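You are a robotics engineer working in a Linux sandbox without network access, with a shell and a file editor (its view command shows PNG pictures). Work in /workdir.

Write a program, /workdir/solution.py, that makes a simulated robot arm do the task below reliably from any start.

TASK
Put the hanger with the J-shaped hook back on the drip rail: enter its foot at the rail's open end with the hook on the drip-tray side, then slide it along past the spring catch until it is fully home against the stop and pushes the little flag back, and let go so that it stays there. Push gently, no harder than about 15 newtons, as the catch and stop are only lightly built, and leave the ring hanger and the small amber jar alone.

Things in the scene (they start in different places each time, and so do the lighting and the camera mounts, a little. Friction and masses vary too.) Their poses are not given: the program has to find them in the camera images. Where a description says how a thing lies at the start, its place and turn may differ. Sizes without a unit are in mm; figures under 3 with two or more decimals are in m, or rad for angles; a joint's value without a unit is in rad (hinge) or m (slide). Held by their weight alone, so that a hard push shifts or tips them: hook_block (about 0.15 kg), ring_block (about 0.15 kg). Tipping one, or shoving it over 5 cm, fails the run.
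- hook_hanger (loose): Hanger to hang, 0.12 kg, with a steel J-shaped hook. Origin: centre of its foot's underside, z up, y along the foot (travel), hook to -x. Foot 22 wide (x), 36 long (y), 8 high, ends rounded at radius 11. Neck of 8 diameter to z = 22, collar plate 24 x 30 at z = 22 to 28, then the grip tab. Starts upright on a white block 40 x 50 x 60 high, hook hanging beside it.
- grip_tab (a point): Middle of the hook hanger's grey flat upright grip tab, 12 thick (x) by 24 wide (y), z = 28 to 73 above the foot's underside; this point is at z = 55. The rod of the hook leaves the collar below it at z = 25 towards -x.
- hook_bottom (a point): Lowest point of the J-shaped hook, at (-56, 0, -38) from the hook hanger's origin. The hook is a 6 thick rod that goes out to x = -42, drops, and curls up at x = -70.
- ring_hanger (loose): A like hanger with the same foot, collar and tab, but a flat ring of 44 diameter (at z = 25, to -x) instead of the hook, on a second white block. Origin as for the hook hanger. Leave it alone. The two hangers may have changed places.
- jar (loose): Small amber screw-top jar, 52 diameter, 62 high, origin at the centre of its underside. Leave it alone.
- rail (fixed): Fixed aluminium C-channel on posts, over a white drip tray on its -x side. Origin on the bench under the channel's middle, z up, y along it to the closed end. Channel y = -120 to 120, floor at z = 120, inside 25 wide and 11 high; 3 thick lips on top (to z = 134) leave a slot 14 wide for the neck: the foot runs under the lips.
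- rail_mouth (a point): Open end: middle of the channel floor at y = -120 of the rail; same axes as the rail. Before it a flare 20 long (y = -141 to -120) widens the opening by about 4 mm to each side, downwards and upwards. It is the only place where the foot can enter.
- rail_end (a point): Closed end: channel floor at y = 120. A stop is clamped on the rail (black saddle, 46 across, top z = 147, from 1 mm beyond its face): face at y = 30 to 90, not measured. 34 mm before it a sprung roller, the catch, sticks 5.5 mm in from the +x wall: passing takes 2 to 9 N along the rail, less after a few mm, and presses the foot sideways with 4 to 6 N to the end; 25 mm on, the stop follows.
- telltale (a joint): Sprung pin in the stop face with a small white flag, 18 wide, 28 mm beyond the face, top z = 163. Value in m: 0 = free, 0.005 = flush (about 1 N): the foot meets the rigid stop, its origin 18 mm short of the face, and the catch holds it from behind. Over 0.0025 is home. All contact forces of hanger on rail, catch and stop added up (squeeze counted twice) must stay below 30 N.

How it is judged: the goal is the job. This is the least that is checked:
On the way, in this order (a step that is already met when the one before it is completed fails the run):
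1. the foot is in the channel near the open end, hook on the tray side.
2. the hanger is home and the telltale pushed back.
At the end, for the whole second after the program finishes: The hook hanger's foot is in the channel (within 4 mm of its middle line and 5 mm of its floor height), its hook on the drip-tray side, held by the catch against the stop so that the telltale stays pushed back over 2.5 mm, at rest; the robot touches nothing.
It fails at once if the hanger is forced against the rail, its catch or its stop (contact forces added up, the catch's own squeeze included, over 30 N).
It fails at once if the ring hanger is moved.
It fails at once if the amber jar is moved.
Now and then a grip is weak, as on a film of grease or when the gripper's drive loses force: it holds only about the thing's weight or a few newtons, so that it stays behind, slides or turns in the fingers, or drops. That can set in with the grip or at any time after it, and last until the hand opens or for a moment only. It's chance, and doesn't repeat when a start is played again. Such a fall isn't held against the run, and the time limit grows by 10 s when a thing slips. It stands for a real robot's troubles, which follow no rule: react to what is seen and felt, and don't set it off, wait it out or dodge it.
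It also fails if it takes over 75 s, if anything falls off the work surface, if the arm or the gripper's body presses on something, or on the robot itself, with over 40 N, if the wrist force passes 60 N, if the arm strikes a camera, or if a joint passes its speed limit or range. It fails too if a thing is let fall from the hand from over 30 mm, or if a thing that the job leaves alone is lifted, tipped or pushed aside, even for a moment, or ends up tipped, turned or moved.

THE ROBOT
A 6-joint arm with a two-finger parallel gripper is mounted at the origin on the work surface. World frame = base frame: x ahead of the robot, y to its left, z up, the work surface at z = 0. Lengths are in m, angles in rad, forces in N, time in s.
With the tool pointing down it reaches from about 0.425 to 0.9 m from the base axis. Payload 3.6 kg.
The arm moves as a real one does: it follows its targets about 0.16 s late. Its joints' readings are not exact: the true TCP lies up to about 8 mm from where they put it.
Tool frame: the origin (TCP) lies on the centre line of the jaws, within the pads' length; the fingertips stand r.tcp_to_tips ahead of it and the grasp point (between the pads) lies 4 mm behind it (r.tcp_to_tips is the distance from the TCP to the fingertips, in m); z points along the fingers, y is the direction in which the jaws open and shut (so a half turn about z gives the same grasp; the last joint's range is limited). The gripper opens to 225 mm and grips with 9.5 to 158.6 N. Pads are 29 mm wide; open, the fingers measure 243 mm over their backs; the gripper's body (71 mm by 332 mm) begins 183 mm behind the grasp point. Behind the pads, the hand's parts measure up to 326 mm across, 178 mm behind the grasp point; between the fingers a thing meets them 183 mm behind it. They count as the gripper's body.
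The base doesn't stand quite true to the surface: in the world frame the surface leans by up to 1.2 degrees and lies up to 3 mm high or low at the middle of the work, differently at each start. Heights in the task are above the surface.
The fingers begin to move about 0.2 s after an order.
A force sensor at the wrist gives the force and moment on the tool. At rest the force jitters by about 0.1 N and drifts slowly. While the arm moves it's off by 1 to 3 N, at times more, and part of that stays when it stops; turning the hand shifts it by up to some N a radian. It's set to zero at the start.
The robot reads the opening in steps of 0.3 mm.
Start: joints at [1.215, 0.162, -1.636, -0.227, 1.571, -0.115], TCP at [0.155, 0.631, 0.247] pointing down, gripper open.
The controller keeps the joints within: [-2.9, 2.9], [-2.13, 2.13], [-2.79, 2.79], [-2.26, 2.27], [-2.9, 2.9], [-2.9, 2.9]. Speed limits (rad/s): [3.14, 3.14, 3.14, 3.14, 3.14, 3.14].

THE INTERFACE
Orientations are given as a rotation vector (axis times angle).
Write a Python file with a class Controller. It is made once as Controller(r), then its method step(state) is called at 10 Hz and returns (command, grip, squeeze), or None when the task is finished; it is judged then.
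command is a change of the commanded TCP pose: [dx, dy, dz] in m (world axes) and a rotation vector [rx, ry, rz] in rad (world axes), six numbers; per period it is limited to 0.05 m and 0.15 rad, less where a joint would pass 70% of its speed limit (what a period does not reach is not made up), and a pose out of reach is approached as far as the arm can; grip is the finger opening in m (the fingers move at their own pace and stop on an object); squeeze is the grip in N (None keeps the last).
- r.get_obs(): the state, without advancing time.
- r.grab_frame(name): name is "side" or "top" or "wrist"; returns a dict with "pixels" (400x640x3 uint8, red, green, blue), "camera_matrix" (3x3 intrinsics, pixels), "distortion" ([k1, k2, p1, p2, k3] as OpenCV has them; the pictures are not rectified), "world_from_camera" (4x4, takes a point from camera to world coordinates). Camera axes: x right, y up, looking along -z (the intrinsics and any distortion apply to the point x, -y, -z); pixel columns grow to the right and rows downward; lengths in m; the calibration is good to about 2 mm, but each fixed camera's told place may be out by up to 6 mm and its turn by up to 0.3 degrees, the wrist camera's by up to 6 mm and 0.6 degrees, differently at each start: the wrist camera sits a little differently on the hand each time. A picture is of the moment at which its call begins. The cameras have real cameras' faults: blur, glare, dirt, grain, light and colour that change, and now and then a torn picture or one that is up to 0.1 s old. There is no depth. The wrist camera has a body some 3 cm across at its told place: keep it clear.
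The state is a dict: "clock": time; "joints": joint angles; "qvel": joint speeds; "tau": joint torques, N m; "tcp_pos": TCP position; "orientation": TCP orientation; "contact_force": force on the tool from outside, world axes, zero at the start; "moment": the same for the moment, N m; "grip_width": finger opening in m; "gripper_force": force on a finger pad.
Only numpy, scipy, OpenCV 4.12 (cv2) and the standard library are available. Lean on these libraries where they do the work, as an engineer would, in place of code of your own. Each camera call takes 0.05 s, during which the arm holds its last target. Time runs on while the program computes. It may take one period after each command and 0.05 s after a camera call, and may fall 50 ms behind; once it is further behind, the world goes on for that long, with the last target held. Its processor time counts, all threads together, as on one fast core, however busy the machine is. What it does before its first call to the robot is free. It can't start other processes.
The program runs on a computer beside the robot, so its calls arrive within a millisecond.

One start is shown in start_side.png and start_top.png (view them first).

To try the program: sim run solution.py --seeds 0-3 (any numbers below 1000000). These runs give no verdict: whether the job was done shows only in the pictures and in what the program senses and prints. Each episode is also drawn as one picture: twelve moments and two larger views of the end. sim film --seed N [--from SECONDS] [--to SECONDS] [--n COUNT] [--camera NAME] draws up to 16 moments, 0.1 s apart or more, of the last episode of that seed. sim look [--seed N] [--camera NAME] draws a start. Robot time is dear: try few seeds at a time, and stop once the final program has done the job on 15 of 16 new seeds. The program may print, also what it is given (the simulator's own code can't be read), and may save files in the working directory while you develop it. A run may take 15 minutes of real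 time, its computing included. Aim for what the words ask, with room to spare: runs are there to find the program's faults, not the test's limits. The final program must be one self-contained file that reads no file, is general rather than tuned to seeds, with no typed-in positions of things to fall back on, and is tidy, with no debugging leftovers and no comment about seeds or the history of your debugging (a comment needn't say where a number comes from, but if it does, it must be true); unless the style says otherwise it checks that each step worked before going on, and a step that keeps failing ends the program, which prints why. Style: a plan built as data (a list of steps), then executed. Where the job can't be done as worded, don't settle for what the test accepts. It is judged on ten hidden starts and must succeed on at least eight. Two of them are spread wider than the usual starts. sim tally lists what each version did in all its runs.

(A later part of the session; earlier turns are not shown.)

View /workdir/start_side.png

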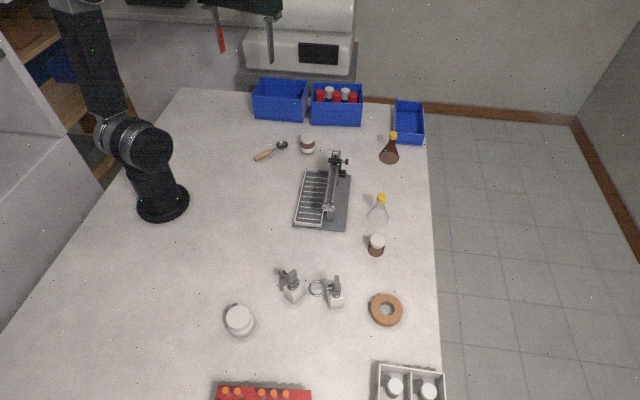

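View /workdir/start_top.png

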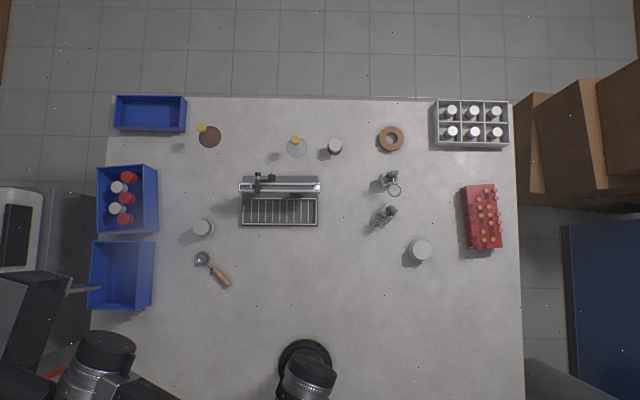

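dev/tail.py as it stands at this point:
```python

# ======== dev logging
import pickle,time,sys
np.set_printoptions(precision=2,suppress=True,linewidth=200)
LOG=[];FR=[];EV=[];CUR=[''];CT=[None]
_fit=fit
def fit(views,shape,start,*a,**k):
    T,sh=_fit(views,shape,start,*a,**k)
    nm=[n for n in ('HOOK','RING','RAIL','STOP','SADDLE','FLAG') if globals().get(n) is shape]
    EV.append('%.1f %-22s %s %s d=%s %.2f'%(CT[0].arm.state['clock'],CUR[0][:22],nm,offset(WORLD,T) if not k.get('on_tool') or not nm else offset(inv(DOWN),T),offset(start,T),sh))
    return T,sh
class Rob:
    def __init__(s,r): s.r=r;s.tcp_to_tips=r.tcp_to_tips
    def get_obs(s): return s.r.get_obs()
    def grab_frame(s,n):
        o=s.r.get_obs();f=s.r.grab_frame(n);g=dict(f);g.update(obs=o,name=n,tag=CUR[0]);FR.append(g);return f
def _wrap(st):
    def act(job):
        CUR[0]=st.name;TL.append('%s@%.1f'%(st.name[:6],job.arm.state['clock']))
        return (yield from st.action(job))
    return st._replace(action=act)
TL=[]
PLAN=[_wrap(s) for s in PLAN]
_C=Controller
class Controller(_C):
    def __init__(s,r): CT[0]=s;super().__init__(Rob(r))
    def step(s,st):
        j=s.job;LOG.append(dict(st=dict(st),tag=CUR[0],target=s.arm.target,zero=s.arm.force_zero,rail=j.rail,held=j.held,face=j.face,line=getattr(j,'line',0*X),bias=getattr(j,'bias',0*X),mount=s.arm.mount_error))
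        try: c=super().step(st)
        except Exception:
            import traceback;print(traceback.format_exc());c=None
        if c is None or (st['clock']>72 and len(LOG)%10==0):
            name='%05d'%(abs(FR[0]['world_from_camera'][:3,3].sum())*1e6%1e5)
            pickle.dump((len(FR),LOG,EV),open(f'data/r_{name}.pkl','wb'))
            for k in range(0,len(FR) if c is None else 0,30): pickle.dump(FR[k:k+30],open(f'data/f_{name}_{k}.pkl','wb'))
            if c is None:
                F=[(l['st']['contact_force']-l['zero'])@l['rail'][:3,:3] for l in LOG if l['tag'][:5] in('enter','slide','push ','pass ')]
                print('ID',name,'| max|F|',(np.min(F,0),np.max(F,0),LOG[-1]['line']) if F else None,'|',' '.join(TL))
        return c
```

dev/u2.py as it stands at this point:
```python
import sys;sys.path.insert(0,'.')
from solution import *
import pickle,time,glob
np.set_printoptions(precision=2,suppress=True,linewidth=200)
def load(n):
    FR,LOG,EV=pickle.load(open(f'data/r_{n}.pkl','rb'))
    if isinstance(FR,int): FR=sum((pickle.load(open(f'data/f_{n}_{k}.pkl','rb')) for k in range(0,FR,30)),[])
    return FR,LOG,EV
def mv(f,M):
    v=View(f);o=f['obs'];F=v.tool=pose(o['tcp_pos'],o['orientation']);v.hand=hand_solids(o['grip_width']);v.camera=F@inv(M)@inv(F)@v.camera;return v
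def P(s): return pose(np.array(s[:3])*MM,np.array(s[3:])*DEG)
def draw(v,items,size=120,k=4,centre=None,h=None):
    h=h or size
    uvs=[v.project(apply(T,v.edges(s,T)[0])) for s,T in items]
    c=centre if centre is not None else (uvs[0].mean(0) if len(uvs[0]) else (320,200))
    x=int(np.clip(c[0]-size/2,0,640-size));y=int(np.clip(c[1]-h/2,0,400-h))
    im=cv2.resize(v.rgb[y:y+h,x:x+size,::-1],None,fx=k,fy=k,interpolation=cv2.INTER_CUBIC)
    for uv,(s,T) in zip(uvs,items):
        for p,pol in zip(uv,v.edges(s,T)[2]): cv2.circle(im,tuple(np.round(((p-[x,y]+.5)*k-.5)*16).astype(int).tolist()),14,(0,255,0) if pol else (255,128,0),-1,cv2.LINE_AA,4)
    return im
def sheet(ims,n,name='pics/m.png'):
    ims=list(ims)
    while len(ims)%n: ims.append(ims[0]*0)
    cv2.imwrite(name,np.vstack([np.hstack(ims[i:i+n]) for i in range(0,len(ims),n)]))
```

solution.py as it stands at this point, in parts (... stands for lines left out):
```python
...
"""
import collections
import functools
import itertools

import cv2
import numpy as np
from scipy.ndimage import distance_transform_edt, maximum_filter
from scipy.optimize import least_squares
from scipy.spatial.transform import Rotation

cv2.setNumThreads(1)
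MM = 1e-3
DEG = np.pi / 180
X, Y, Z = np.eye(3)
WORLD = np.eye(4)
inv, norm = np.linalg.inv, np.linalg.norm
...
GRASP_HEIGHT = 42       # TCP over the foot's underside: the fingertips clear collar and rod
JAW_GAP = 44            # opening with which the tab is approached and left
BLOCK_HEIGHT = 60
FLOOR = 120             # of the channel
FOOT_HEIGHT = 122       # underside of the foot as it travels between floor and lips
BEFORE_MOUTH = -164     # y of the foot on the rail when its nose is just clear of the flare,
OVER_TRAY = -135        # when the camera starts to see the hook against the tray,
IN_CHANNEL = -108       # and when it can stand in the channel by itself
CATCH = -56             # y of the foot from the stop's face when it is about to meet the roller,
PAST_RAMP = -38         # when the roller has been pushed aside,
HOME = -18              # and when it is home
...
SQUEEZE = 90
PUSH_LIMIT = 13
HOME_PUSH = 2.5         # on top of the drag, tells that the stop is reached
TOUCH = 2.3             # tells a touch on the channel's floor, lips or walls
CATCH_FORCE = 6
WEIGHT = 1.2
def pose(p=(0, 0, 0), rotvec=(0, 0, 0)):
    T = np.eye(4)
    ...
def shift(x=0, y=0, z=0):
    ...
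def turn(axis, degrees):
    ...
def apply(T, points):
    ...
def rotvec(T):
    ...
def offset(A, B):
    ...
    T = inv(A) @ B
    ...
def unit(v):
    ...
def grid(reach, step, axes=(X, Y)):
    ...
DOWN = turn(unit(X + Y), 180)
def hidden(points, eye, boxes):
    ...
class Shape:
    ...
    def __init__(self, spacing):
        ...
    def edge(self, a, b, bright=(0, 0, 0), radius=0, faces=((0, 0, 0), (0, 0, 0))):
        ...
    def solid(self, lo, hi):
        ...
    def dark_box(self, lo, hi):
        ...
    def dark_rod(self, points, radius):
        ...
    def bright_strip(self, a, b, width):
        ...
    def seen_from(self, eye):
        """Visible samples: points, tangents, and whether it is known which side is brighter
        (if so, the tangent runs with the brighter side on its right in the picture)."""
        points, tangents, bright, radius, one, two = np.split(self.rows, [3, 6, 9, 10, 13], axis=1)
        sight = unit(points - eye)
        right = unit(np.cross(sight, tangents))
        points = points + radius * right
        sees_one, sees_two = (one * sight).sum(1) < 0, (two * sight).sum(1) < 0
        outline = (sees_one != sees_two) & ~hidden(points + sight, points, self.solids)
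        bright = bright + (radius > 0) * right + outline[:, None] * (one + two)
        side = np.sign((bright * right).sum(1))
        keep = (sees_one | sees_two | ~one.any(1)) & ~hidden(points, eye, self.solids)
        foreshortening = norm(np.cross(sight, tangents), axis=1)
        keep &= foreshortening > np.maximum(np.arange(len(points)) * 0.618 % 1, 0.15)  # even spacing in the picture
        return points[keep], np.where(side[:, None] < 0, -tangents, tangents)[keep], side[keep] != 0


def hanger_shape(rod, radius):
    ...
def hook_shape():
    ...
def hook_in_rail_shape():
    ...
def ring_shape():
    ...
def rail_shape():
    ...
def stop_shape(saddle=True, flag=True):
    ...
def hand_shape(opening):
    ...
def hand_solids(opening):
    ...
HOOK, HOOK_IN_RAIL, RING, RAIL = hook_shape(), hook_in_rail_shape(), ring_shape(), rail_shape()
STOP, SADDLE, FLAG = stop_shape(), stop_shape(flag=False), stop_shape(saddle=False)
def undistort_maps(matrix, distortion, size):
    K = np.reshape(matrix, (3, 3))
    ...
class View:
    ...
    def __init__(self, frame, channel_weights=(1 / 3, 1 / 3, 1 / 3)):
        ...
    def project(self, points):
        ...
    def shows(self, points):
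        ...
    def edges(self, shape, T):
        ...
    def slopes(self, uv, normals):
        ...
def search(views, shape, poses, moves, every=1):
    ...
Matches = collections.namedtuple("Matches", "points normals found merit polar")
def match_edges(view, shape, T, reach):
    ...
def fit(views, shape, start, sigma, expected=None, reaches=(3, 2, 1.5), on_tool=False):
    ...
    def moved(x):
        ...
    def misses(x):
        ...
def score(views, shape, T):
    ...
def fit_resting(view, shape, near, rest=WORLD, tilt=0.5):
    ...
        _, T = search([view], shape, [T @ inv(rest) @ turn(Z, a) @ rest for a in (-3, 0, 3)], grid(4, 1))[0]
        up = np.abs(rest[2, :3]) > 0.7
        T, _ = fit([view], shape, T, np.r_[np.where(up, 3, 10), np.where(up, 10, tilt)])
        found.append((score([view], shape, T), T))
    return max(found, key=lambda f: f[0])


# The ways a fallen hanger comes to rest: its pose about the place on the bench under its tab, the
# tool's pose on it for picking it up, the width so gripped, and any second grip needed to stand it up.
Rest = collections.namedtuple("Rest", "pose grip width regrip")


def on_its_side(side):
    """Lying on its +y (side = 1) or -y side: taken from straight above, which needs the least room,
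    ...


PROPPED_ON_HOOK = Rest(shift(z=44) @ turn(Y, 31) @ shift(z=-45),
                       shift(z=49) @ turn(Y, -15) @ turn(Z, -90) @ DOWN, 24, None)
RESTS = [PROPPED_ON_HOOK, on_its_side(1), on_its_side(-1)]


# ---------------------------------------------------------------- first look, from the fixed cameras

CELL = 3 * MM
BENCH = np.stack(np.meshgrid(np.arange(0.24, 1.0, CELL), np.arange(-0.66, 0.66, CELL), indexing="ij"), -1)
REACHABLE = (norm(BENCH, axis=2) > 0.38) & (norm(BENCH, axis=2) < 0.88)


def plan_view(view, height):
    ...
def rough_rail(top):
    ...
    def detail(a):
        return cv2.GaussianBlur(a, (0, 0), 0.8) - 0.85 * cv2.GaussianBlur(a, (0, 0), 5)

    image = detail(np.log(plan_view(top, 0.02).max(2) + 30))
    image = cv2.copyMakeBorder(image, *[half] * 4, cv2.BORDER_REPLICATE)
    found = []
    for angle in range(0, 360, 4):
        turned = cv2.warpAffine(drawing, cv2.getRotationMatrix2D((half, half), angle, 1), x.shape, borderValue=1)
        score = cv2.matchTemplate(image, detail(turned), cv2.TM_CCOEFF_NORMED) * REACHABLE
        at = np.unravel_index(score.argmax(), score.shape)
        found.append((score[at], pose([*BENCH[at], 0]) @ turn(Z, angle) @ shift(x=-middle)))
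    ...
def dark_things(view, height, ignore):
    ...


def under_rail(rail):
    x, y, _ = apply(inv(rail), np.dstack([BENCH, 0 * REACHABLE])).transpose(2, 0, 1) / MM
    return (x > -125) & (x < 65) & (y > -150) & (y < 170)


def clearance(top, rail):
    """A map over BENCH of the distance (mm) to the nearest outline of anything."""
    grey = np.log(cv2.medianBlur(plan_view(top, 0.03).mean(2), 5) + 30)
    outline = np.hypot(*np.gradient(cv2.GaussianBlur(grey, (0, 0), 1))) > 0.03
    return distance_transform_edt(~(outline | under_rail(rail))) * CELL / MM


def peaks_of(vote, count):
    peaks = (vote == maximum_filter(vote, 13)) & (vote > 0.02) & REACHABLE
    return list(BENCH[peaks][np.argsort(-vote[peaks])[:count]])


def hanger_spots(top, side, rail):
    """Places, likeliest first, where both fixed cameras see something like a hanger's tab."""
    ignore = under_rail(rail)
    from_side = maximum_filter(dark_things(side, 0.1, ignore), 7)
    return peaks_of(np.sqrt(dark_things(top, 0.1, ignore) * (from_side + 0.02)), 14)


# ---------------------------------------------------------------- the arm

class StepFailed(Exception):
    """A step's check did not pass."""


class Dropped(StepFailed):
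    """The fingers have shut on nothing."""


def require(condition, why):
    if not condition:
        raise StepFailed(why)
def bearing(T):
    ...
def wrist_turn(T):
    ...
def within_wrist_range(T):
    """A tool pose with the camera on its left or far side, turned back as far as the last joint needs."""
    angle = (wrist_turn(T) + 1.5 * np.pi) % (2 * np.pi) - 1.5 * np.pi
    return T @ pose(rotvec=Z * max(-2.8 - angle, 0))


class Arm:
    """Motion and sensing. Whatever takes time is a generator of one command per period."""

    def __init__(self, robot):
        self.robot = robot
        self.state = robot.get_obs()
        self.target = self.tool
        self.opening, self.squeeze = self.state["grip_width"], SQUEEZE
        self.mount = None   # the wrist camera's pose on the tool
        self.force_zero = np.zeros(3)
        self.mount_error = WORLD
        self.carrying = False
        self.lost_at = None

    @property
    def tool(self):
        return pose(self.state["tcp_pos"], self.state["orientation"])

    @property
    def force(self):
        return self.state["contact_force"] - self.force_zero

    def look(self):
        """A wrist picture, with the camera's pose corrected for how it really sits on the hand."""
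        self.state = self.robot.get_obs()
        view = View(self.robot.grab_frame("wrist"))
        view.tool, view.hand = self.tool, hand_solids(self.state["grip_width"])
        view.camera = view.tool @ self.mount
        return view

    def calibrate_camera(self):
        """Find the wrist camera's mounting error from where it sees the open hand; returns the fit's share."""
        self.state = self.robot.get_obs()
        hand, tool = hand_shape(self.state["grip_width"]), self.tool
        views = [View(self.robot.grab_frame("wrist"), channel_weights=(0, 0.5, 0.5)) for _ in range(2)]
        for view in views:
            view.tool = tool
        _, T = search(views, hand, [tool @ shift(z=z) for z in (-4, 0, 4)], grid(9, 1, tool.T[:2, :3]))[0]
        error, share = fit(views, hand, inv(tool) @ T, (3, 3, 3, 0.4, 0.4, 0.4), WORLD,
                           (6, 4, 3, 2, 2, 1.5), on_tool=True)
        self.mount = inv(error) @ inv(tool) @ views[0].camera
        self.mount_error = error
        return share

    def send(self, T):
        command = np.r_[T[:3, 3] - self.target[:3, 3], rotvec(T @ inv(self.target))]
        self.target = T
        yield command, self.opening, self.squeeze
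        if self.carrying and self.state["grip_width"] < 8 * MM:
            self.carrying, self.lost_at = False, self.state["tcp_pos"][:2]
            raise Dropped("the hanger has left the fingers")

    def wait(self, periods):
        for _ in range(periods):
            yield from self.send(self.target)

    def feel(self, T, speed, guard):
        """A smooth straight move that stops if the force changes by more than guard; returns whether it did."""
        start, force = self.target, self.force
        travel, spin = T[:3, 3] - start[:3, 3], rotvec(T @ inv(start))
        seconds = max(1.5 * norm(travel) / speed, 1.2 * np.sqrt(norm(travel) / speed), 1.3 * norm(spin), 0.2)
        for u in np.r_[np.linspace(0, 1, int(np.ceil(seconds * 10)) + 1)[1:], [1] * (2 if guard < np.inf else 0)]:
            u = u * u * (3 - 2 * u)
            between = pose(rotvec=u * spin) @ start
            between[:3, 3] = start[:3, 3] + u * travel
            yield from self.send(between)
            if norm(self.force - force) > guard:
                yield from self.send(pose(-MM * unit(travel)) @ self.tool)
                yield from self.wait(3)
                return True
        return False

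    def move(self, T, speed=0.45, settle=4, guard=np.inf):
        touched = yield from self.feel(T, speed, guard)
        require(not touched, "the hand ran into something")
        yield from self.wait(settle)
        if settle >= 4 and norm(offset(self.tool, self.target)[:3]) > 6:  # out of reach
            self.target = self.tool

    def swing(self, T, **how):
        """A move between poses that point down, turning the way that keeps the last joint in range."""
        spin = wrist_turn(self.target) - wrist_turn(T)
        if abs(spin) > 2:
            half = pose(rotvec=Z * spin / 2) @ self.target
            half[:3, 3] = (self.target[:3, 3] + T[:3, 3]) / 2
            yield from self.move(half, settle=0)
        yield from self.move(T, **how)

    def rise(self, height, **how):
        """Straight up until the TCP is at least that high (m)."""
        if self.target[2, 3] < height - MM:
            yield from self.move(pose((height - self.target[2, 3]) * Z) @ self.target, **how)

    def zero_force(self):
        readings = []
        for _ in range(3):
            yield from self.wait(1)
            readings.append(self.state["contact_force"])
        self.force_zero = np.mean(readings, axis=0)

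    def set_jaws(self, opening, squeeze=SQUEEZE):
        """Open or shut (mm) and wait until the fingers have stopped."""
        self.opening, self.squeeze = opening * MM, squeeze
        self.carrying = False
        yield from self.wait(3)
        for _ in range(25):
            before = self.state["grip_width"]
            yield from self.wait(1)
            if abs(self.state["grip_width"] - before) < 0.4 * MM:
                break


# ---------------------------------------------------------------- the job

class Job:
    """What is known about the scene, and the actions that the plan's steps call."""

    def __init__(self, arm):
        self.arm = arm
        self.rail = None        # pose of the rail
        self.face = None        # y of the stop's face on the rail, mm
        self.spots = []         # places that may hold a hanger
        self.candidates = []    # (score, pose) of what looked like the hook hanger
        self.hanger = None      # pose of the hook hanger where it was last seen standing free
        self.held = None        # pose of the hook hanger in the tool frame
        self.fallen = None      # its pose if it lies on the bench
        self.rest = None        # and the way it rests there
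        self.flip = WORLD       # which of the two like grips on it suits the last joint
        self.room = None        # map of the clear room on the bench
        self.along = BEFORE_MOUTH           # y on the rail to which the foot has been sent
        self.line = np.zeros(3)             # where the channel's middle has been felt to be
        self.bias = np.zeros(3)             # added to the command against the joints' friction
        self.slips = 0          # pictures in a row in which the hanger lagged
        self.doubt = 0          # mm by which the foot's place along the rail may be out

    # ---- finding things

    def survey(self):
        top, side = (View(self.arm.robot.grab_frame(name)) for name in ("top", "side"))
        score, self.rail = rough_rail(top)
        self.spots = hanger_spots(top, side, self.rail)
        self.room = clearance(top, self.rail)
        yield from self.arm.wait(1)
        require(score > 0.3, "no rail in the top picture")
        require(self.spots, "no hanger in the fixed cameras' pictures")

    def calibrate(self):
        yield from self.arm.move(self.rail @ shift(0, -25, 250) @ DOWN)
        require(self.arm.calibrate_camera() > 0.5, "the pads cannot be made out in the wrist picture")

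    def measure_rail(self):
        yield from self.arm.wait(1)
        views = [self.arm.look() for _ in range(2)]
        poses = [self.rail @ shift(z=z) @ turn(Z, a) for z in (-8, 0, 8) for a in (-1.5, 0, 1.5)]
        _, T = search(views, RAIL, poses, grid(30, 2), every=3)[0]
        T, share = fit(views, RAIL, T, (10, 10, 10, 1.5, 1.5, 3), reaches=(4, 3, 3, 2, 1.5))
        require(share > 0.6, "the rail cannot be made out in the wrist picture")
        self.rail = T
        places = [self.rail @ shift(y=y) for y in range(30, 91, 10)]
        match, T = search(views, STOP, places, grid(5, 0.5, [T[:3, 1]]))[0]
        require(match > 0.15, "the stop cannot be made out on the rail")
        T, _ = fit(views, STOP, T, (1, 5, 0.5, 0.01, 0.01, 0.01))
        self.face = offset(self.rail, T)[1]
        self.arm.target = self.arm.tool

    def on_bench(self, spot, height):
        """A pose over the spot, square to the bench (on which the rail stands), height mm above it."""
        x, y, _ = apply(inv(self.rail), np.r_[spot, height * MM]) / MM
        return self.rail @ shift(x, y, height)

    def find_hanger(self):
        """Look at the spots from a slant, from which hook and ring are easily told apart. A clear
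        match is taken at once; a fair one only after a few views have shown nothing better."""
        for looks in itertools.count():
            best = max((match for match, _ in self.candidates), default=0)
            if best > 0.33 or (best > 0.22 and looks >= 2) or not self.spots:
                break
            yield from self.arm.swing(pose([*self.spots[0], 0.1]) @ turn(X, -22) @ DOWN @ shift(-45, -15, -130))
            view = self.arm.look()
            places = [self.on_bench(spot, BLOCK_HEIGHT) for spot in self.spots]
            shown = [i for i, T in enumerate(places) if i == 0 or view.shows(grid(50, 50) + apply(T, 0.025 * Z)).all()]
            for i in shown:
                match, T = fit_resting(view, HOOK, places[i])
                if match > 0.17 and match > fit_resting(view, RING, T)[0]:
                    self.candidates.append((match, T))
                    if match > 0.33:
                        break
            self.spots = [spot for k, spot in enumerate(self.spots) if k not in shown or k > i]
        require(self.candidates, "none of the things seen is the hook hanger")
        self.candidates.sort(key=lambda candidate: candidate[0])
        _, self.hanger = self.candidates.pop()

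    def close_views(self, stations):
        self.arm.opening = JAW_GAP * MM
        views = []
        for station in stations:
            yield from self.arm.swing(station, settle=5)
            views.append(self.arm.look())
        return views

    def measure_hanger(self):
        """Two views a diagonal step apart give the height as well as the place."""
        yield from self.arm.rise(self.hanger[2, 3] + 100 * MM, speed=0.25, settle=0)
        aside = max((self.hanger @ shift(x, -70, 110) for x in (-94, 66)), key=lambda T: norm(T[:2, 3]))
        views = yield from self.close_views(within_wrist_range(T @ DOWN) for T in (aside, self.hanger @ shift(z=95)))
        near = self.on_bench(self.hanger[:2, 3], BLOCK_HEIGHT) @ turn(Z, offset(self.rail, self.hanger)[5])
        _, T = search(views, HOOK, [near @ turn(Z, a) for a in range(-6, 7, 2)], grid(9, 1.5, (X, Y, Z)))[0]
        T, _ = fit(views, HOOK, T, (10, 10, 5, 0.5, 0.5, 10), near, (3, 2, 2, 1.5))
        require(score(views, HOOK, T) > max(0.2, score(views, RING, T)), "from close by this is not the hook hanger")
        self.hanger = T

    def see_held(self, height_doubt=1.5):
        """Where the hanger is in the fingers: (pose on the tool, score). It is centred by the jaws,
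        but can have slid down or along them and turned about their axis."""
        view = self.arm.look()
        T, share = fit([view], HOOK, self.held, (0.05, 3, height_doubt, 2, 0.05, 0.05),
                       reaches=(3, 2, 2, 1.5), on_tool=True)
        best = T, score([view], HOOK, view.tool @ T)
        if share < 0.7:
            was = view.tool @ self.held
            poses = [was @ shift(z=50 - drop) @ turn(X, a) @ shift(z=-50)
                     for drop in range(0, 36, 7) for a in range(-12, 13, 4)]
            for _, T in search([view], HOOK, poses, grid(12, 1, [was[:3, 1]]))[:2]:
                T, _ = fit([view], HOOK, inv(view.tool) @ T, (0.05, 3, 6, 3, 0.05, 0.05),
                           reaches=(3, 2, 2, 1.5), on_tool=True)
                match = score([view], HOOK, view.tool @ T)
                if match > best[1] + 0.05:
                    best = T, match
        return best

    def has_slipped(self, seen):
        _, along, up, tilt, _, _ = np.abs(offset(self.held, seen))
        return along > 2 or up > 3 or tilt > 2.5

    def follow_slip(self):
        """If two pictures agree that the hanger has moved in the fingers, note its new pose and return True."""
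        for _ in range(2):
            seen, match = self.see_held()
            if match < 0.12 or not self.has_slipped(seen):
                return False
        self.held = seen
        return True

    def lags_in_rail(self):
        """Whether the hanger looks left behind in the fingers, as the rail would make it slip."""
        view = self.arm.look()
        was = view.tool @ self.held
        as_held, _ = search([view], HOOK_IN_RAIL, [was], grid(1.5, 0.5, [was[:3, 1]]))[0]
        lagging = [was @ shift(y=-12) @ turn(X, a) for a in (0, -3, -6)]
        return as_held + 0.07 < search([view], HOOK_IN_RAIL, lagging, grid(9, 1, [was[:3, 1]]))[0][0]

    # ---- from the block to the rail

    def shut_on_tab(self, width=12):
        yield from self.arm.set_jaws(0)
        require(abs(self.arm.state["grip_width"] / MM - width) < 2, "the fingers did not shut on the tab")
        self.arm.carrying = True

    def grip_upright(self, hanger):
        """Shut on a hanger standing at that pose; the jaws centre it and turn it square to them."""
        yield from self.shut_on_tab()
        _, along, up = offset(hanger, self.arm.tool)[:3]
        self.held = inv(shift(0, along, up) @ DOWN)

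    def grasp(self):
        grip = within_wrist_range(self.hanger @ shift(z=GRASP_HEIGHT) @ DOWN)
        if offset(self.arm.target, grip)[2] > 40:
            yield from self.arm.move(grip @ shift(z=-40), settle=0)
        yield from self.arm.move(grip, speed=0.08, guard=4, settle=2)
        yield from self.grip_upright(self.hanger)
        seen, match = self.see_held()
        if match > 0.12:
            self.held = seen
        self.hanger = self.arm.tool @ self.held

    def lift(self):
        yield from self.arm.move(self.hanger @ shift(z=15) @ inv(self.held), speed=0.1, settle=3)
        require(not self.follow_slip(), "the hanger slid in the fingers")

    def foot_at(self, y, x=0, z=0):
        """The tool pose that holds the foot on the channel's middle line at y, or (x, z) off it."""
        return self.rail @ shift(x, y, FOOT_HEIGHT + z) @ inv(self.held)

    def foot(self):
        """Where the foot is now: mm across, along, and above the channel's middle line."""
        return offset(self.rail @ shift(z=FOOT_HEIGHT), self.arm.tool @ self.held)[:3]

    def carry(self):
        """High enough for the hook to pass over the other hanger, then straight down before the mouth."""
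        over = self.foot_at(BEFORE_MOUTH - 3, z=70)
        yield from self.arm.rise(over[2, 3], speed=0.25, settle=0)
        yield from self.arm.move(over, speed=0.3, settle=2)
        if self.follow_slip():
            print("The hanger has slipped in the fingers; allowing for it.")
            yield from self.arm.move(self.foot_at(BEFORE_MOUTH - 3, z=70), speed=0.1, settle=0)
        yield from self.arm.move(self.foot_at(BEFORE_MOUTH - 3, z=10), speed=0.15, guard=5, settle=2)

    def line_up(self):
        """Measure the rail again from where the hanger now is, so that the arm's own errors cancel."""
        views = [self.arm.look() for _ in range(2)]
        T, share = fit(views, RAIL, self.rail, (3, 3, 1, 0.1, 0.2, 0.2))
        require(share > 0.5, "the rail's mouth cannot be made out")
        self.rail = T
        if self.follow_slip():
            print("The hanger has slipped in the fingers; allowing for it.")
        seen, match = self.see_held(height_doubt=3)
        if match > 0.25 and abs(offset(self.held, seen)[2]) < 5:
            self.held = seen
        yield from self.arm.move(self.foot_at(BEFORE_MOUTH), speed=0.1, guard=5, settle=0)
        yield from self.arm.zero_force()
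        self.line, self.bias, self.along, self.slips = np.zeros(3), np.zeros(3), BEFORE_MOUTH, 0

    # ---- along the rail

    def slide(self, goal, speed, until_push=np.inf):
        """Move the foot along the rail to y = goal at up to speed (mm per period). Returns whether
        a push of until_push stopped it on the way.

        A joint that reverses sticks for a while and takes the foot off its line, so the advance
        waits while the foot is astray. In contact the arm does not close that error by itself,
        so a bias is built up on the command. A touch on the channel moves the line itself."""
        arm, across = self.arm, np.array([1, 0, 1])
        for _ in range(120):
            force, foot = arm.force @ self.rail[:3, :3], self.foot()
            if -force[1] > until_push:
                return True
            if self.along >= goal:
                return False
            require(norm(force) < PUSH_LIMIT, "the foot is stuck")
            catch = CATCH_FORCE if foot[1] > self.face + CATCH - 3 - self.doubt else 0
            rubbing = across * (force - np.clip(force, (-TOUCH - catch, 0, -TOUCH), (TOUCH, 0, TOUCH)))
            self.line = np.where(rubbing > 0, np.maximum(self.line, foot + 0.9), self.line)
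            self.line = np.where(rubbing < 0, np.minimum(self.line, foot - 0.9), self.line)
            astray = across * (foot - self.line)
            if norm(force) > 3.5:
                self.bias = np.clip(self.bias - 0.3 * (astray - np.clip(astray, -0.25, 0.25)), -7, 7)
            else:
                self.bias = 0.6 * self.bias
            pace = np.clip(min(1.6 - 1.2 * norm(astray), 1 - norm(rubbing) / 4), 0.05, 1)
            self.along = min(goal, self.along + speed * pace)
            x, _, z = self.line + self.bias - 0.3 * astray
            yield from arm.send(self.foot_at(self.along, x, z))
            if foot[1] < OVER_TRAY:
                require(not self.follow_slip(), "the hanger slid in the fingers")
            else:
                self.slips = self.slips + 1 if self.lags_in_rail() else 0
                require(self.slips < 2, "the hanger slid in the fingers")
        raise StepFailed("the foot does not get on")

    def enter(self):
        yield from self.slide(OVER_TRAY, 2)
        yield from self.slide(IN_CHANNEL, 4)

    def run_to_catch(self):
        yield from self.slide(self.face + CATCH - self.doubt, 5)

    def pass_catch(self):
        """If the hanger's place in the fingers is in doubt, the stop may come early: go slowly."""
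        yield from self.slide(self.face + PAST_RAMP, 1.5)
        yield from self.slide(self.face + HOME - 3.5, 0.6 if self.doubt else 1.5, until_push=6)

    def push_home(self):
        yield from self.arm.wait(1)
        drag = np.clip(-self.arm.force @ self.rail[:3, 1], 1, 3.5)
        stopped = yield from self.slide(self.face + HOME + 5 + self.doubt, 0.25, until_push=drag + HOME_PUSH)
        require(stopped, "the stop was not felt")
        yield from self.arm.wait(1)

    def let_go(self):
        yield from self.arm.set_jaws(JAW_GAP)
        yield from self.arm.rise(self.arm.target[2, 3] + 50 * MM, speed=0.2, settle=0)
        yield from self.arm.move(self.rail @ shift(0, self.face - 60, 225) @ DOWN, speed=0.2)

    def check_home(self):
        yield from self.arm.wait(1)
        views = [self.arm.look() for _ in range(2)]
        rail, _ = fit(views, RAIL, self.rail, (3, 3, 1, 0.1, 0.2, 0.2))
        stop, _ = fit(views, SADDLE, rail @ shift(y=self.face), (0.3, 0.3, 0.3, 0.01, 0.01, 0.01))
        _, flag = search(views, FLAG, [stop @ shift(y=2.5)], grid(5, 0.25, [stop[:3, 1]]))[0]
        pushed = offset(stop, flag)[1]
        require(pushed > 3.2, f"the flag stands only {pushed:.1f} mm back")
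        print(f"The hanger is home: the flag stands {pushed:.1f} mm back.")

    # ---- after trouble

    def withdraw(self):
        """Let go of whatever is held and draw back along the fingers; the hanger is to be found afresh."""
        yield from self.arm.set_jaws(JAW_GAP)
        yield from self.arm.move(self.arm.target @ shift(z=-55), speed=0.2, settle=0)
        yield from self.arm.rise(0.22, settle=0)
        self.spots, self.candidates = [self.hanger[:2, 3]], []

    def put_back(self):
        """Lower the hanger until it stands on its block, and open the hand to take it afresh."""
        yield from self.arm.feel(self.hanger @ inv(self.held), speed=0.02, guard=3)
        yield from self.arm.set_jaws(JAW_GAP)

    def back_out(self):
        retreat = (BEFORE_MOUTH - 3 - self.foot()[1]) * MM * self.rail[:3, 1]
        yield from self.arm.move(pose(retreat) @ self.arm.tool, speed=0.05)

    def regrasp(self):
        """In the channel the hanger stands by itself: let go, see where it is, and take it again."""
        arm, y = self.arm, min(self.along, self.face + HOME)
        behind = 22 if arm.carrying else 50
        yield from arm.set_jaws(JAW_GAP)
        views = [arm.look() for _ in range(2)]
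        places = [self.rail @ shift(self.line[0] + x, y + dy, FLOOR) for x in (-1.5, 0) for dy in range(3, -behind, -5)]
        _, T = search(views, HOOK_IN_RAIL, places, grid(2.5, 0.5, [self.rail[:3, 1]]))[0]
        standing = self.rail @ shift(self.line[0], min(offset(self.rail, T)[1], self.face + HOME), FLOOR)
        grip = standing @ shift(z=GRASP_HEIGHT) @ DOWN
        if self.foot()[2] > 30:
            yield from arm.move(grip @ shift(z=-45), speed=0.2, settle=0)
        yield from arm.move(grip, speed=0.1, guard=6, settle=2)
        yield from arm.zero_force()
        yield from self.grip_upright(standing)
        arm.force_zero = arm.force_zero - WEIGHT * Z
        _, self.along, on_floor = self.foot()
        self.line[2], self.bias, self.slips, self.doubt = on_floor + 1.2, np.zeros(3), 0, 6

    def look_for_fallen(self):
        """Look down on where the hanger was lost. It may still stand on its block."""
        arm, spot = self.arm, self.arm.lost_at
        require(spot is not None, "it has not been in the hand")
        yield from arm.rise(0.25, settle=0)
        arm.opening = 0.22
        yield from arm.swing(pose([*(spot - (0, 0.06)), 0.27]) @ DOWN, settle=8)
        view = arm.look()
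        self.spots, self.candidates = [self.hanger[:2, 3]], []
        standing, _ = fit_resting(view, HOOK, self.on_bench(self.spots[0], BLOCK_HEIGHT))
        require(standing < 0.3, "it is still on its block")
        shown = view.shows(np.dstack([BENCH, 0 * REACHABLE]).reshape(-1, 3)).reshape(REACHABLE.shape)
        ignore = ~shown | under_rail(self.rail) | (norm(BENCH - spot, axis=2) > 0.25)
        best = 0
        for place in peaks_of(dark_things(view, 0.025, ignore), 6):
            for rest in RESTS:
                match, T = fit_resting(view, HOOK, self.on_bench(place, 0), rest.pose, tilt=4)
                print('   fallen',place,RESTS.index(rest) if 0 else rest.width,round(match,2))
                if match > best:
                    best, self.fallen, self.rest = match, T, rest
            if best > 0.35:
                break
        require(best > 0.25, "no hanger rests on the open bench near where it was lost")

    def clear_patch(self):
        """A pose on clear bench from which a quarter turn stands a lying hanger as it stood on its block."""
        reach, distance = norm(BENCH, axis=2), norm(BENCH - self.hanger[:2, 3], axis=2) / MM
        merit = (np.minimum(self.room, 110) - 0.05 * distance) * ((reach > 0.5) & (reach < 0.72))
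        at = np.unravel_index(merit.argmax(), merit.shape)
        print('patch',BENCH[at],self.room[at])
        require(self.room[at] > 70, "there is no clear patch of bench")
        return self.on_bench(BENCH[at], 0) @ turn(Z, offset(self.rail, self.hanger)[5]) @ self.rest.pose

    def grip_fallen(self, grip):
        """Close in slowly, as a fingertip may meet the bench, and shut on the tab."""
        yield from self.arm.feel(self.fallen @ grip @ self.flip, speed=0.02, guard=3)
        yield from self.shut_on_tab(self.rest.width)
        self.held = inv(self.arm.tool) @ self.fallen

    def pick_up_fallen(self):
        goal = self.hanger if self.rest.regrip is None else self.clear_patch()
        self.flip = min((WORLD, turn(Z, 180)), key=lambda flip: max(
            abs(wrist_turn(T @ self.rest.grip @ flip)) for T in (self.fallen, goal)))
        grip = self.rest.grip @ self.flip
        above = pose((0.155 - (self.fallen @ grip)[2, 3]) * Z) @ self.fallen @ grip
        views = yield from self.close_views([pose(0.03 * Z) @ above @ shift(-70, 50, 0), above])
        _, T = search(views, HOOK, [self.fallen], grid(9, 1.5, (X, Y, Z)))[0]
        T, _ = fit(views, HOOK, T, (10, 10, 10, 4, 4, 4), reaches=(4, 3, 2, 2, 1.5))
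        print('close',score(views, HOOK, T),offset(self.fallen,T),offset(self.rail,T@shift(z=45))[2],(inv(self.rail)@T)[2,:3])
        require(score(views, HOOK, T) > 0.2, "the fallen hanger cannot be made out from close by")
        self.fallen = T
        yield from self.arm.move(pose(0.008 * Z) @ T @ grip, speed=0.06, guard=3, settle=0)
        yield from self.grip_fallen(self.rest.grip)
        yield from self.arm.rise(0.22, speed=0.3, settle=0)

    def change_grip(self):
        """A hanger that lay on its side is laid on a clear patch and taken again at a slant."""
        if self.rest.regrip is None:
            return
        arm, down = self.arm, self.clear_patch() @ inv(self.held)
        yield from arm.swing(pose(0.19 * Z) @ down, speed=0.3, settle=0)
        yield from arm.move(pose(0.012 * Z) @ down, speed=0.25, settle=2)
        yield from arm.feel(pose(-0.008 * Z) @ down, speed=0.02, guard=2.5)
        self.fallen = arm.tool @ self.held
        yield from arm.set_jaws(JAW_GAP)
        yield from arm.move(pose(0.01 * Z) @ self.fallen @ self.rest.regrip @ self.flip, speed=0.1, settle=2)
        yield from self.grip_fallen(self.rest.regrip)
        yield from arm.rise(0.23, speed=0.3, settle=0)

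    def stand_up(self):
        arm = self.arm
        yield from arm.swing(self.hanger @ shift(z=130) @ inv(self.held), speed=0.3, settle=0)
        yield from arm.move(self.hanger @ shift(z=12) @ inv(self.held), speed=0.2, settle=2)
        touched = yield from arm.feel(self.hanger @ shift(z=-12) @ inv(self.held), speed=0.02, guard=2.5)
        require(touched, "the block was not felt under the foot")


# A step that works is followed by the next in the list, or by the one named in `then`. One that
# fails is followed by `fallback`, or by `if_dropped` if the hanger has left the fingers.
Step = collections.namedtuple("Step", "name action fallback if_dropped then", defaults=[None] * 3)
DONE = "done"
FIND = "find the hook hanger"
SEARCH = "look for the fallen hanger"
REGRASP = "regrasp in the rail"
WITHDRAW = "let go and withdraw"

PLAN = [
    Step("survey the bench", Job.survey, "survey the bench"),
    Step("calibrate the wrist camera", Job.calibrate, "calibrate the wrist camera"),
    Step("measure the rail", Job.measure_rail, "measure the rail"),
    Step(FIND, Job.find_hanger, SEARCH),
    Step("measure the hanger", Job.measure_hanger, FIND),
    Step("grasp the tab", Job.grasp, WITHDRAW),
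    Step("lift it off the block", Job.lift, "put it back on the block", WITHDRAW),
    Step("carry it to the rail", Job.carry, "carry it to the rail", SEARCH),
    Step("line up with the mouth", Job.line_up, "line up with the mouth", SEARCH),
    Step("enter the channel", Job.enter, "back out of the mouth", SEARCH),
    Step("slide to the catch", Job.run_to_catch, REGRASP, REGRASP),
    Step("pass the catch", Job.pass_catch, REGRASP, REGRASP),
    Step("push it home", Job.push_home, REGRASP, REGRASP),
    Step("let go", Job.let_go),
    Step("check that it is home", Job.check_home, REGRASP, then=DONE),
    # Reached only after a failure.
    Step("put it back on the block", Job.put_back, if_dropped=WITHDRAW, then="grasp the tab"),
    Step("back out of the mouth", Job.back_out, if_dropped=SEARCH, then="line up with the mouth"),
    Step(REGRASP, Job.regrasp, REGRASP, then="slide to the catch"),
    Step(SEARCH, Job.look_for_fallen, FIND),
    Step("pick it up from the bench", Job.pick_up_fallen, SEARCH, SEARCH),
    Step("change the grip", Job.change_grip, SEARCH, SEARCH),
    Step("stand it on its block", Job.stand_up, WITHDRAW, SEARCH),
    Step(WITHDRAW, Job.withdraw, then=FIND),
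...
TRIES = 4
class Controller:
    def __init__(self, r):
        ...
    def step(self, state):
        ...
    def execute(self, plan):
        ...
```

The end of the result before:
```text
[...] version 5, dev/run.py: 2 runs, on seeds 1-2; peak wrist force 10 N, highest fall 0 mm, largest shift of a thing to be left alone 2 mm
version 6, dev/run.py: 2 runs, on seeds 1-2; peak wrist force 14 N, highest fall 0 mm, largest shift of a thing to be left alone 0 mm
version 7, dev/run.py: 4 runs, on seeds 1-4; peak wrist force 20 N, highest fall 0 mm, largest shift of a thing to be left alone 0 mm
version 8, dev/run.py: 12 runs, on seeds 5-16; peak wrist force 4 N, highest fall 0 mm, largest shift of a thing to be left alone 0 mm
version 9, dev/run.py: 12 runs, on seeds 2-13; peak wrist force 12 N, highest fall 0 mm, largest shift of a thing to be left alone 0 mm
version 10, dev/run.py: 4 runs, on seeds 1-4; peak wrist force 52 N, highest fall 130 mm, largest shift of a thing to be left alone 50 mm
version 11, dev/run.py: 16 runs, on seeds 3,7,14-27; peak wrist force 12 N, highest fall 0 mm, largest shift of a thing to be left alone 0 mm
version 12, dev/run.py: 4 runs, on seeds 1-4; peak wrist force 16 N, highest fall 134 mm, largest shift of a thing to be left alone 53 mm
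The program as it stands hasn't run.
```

```bash
cd /workdir && sed -n 747,816p solution.py
```

View /workdir/pics/part_1_4.png

```text
        return as_held + 0.07 < search([view], HOOK_IN_RAIL, lagging, grid(9, 1, [was[:3, 1]]))[0][0]

    # ---- from the block to the rail

    def shut_on_tab(self, width=12):
        yield from self.arm.set_jaws(0)
        require(abs(self.arm.state["grip_width"] / MM - width) < 2, "the fingers did not shut on the tab")
        self.arm.carrying = True

    def grip_upright(self, hanger):
        """Shut on a hanger standing at that pose; the jaws centre it and turn it square to them."""
        yield from self.shut_on_tab()
        _, along, up = offset(hanger, self.arm.tool)[:3]
        self.held = inv(shift(0, along, up) @ DOWN)

    def grasp(self):
        grip = within_wrist_range(self.hanger @ shift(z=GRASP_HEIGHT) @ DOWN)
        if offset(self.arm.target, grip)[2] > 40:
            yield from self.arm.move(grip @ shift(z=-40), settle=0)
        yield from self.arm.move(grip, speed=0.08, guard=4, settle=2)
        yield from self.grip_upright(self.hanger)
        seen, match = self.see_held()
        if match > 0.12:
            self.held = seen
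        self.hanger = self.arm.tool @ self.held

    def lift(self):
        yield from self.arm.move(self.hanger @ shift(z=15) @ inv(self.held), speed=0.1, settle=3)
        require(not self.follow_slip(), "the hanger slid in the fingers")

    def foot_at(self, y, x=0, z=0):
        """The tool pose that holds the foot on the channel's middle line at y, or (x, z) off it."""
        return self.rail @ shift(x, y, FOOT_HEIGHT + z) @ inv(self.held)

    def foot(self):
        """Where the foot is now: mm across, along, and above the channel's middle line."""
        return offset(self.rail @ shift(z=FOOT_HEIGHT), self.arm.tool @ self.held)[:3]

    def carry(self):
        """High enough for the hook to pass over the other hanger, then straight down before the mouth."""
        over = self.foot_at(BEFORE_MOUTH - 3, z=70)
        yield from self.arm.rise(over[2, 3], speed=0.25, settle=0)
        yield from self.arm.move(over, speed=0.3, settle=2)
        if self.follow_slip():
            print("The hanger has slipped in the fingers; allowing for it.")
            yield from self.arm.move(self.foot_at(BEFORE_MOUTH - 3, z=70), speed=0.1, settle=0)
        yield from self.arm.move(self.foot_at(BEFORE_MOUTH - 3, z=10), speed=0.15, guard=5, settle=2)

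    def line_up(self):
        """Measure the rail again from where the hanger now is, so that the arm's own errors cancel."""
        views = [self.arm.look() for _ in range(2)]
        T, share = fit(views, RAIL, self.rail, (3, 3, 1, 0.1, 0.2, 0.2))
        require(share > 0.5, "the rail's mouth cannot be made out")
        self.rail = T
        if self.follow_slip():
            print("The hanger has slipped in the fingers; allowing for it.")
        seen, match = self.see_held(height_doubt=3)
        if match > 0.25 and abs(offset(self.held, seen)[2]) < 5:
            self.held = seen
        yield from self.arm.move(self.foot_at(BEFORE_MOUTH), speed=0.1, guard=5, settle=0)
        yield from self.arm.zero_force()
        self.line, self.bias, self.along, self.slips = np.zeros(3), np.zeros(3), BEFORE_MOUTH, 0

    # ---- along the rail

    def slide(self, goal, speed, until_push=np.inf):
        """Move the foot along the rail to y = goal at up to speed (mm per period). Returns whether
        a push of until_push stopped it on the way.

        A joint that reverses sticks for a while and takes the foot off its line, so the advance
```

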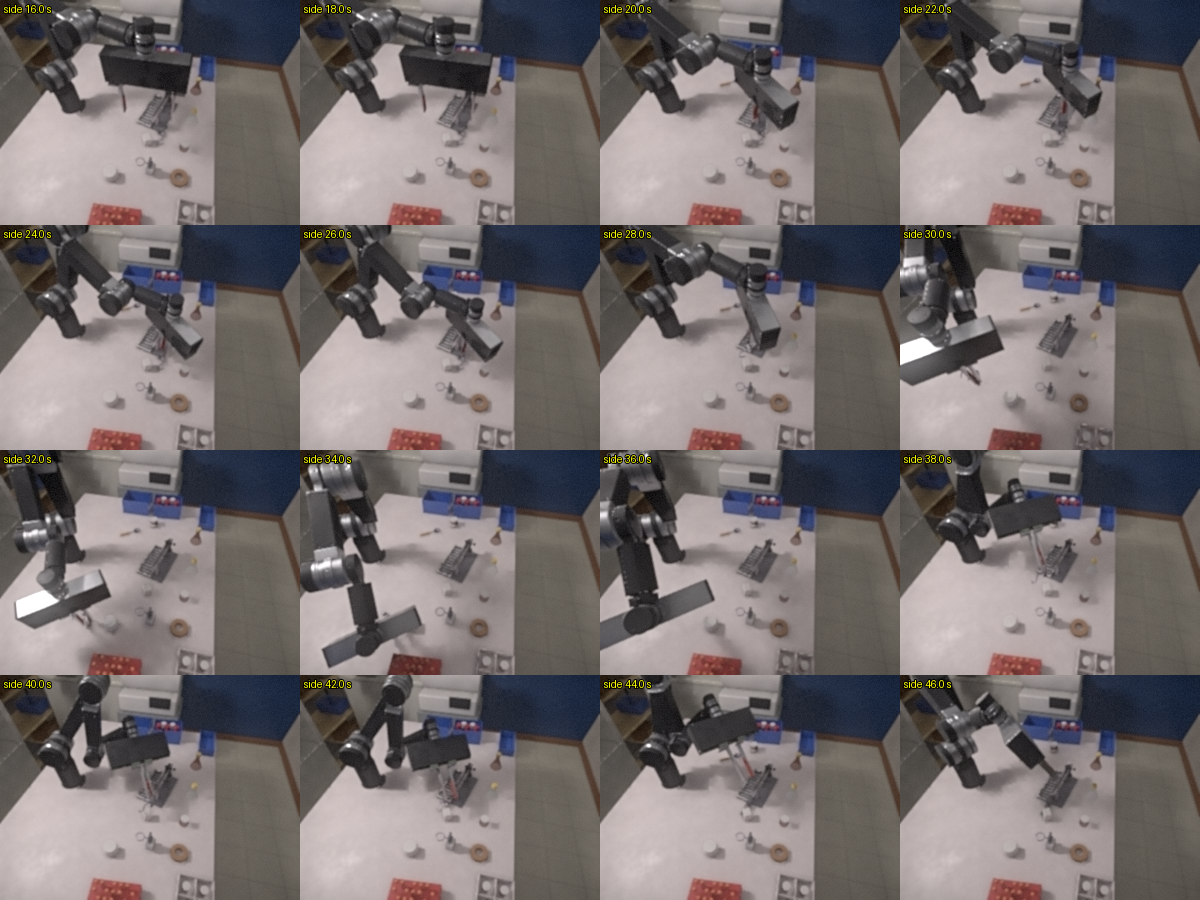

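```bash
cd /workdir; for f in $(grep -l "fallen" /tmp/bash_jobs.*/*/stdout 2>/dev/null | xargs ls -tr); do if grep -q "^seed\|ID [0-9]" $f && ! grep -q "def " $f; then echo "== $f"; grep -v "^ *fallen" $f | cut -c1-330; fi; done | tail -70
```

View /workdir/pics/film_79_4.png

```text
grep: dev: Is a directory
grep: data: Is a directory
grep: pics: Is a directory
```

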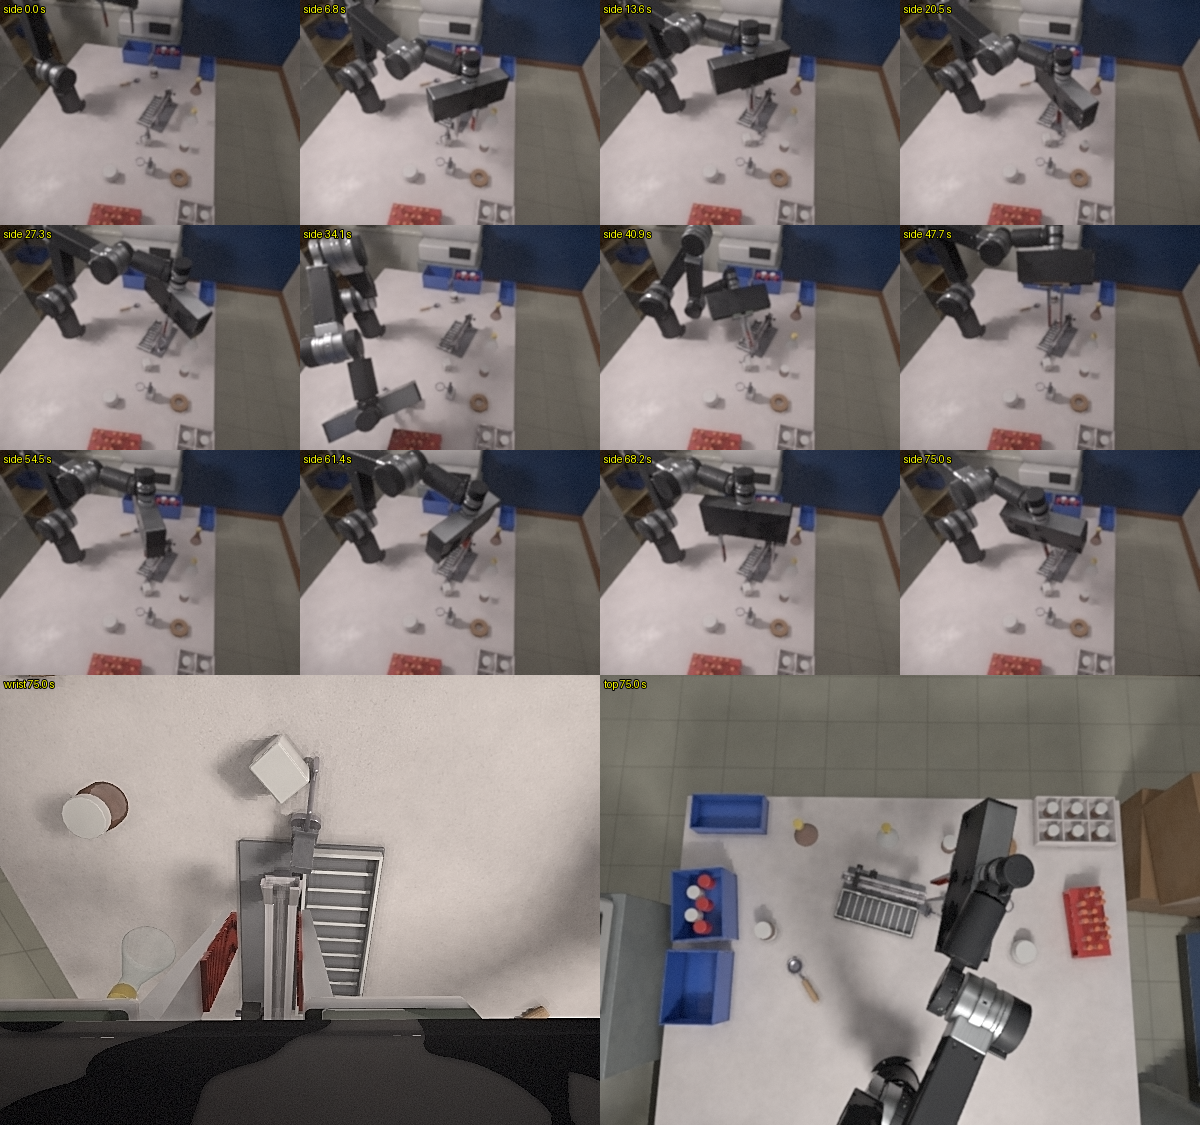

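```bash
cd /workdir && cp solution.py dev/sol_v3.py && python3 - <<'E'
import re
s=open('solution.py').read()
def rep(a,b):
    global s
    assert s.count(a)==1,(s.count(a),a)
    s=s.replace(a,b)
def cut(a,b,new=''):
    global s
    i=s.index(a);j=s.index(b,i);s=s[:i]+new+s[j:]
rep('import distance_transform_edt, maximum_filter','import maximum_filter')
cut('# The ways a fallen hanger','# ---------------------------------------------------------------- first look',
'''# A fallen hanger mostly comes to rest propped on its hook: its pose about the place on the bench under
# its tab, and the tool's pose on it for picking it up by the tab's narrow edges.
PROPPED = shift(z=44) @ turn(Y, 31) @ shift(z=-45)
PROPPED_GRIP = shift(z=49) @ turn(Y, -15) @ turn(Z, -90) @ DOWN


''')
cut('def clearance(','def peaks_of')
rep('        self.mount_error = WORLD\n','')
rep('        self.mount_error = error\n','')
rep('''        self.target = self.tool
        self.opening, self.squeeze = self.state["grip_width"], SQUEEZE
''','''        self.target = self.parked = self.tool
        self.opening = self.wide_open = self.state["grip_width"]
''')
rep('yield command, self.opening, self.squeeze','yield command, self.opening, SQUEEZE')
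rep('def set_jaws(self, opening, squeeze=SQUEEZE):','def set_jaws(self, opening):')
rep('self.opening, self.squeeze = opening * MM, squeeze','self.opening = opening * MM')
rep('''        self.carrying = False
        self.lost_at = None
''','''        self.carrying = False
        self.lost_at = None     # where over the bench the hanger last left the fingers
''')
rep('self.mount = None   # the','self.mount = None       # the')
rep('"""The fingers have shut on nothing."""','"""The hanger has been lost from the fingers."""')
cut('        self.rest = None        #','        self.along = BEFORE_MOUTH  ')
rep('''        self.along = BEFORE_MOUTH           # y on the rail to which the foot has been sent
        self.line = np.zeros(3)             # where the channel's middle has been felt to be
        self.bias = np.zeros(3)             # added to the command against the joints' friction
''','''        self.along = None       # y on the rail to which the foot has been sent
        self.line = None        # where the channel's middle has been felt to be
        self.bias = None        # added to the command against the joints' friction
''')
rep('''    def survey(self):
''','''    def survey(self):
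        if self.arm.target is not self.arm.parked:  # a second try: clear the cameras' view first
            self.arm.opening = self.arm.wide_open
            yield from self.arm.swing(self.arm.parked)
''')
rep('''        score, self.rail = rough_rail(top)''','''        match, self.rail = rough_rail(top)''')
rep('require(score > 0.3, "no rail','require(match > 0.3, "no rail')
rep('''        score = cv2.matchTemplate(image, detail(turned), cv2.TM_CCOEFF_NORMED) * REACHABLE
        at = np.unravel_index(score.argmax(), score.shape)
        found.append((score[at],''','''        match = cv2.matchTemplate(image, detail(turned), cv2.TM_CCOEFF_NORMED) * REACHABLE
        at = np.unravel_index(match.argmax(), match.shape)
        found.append((match[at],''')
rep('        self.room = clearance(top, self.rail)\n','')
rep('''        require(self.candidates, "none of the things seen is the hook hanger")
''','''        if not self.candidates:
            raise (StepFailed if self.arm.lost_at is None else Dropped)("none of the things seen is the hook hanger")
''')
rep('''the hanger is to be found afresh."""''','''the hanger is to be measured afresh."""''')
rep('self.arm.feel(self.hanger @ inv(self.held), speed=0.02, guard=3)','self.arm.feel(self.hanger @ inv(self.held), speed=0.015, guard=3)')
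rep('''        require(spot is not None, "it has not been in the hand")
''','')
rep('arm.opening = 0.22\n','arm.opening = arm.wide_open\n')
cut('        best = 0\n        for place','# A step that works','''        best = 0
        for place in peaks_of(dark_things(view, 0.025, ignore), 6):
            match, T = fit_resting(view, HOOK, self.on_bench(place, 0), PROPPED, tilt=4)
            if match > best:
                best, self.fallen = match, T
            if best > 0.35:
                break
        require(best > 0.25, "no hanger lies propped on its hook on the open bench near where it was lost")

    def pick_up_fallen(self):
        arm = self.arm
        grip = min((PROPPED_GRIP, PROPPED_GRIP @ turn(Z, 180)),
                   key=lambda grip: max(abs(wrist_turn(T @ grip)) for T in (self.fallen, self.hanger)))
        above = pose((0.155 - (self.fallen @ grip)[2, 3]) * Z) @ self.fallen @ grip
        views = yield from self.close_views([pose(0.03 * Z) @ above @ shift(-70, 50, 0), above])
        _, T = search(views, HOOK, [self.fallen], grid(9, 1.5, (X, Y, Z)))[0]
        T, _ = fit(views, HOOK, T, (10, 10, 10, 4, 4, 4), reaches=(4, 3, 2, 2, 1.5))
        require(score(views, HOOK, T) > 0.25, "the fallen hanger cannot be made out from close by")
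        yield from arm.move(pose(0.008 * Z) @ T @ grip, speed=0.06, guard=3, settle=0)
        yield from arm.feel(T @ grip, speed=0.02, guard=3)
        yield from self.shut_on_tab(width=24)
        self.held = inv(arm.tool) @ T
        yield from arm.rise(0.22, speed=0.3, settle=0)

    def stand_up(self):
        arm = self.arm
        yield from arm.swing(self.hanger @ shift(z=130) @ inv(self.held), speed=0.3, settle=0)
        yield from arm.move(self.hanger @ shift(z=8) @ inv(self.held), speed=0.2, settle=2)
        touched = yield from arm.feel(self.hanger @ shift(z=-8) @ inv(self.held), speed=0.012, guard=2.5)
        require(touched, "the block was not felt under the foot")


''')
rep('''FIND = "find the hook hanger"
''','''SURVEY = "survey the bench"
FIND = "find the hook hanger"
MEASURE = "measure the hanger"
''')
rep('Step("survey the bench", Job.survey, "survey the bench")','Step(SURVEY, Job.survey, SURVEY)')
rep('Step(FIND, Job.find_hanger, SEARCH)','Step(FIND, Job.find_hanger, SURVEY, SEARCH)')
rep('Step("measure the hanger", Job.measure_hanger, FIND)','Step(MEASURE, Job.measure_hanger, FIND)')
rep('    Step("change the grip", Job.change_grip, SEARCH, SEARCH),\n','')
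rep('Job.withdraw, then=FIND)','Job.withdraw, then=MEASURE)')
rep('''        keep &= foreshortening > np.maximum(np.arange(len(points)) * 0.618 % 1, 0.15)  # even spacing in the picture
''','''        keep &= foreshortening > np.maximum(np.arange(len(points)) * 0.618 % 1, 0.15)  # evens out the spacing
''')
open('solution.py','w').write(s)
t=open('dev/tail.py').read().replace('mount=s.arm.mount_error','mount=s.arm.mount').replace("line=getattr(j,'line',0*X),bias=getattr(j,'bias',0*X)","line=0*X if j.line is None else j.line,bias=0*X if j.bias is None else j.bias")
open('dev/tail.py','w').write(t)
u=open('dev/u2.py').read().replace('v.camera=F@inv(M)@inv(F)@v.camera','v.camera=F@M')
open('dev/u2.py','w').write(u)
E
python3 -m pyflakes solution.py 2>&1 | head; awk 'length>120{print FILENAME": "FNR": "length}' solution.py; grep -n "print(" solution.py; python3 -c "import solution"; sed -n '/^def fit_resting/,/^# ------.*first/p' solution.py
```

```text
770:            print("The hanger has slipped in the fingers; allowing for it.")
781:            print("The hanger has slipped in the fingers; allowing for it.")
858:        print(f"The hanger is home: the flag stands {pushed:.1f} mm back.")
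1000:                print(f"{self.arm.state['clock']:.1f} s, {step.name}: {failure}.")
1004:                    print(f"Giving up: cannot {step.name}.")
def fit_resting(view, shape, near, rest=WORLD, tilt=0.5):
    """A hanger within about 2 cm of the level pose near, at any turn, resting as rest says (by
    default upright) to within tilt degrees: (score, pose)."""
    found = []
    poses = [near @ turn(Z, a) @ rest for a in range(0, 360, 6)]
    for _, T in search([view], shape, poses, grid(24, 2), every=2)[:4]:
        _, T = search([view], shape, [T @ inv(rest) @ turn(Z, a) @ rest for a in (-3, 0, 3)], grid(4, 1))[0]
        up = np.abs(rest[2, :3]) > 0.7
        T, _ = fit([view], shape, T, np.r_[np.where(up, 3, 10), np.where(up, 10, tilt)])
        found.append((score([view], shape, T), T))
    return max(found, key=lambda f: f[0])


# A fallen hanger mostly comes to rest propped on its hook: its pose about the place on the bench under
# its tab, and the tool's pose on it for picking it up by the tab's narrow edges.
PROPPED = shift(z=44) @ turn(Y, 31) @ shift(z=-45)
PROPPED_GRIP = shift(z=49) @ turn(Y, -15) @ turn(Z, -90) @ DOWN


# ---------------------------------------------------------------- first look, from the fixed cameras
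```

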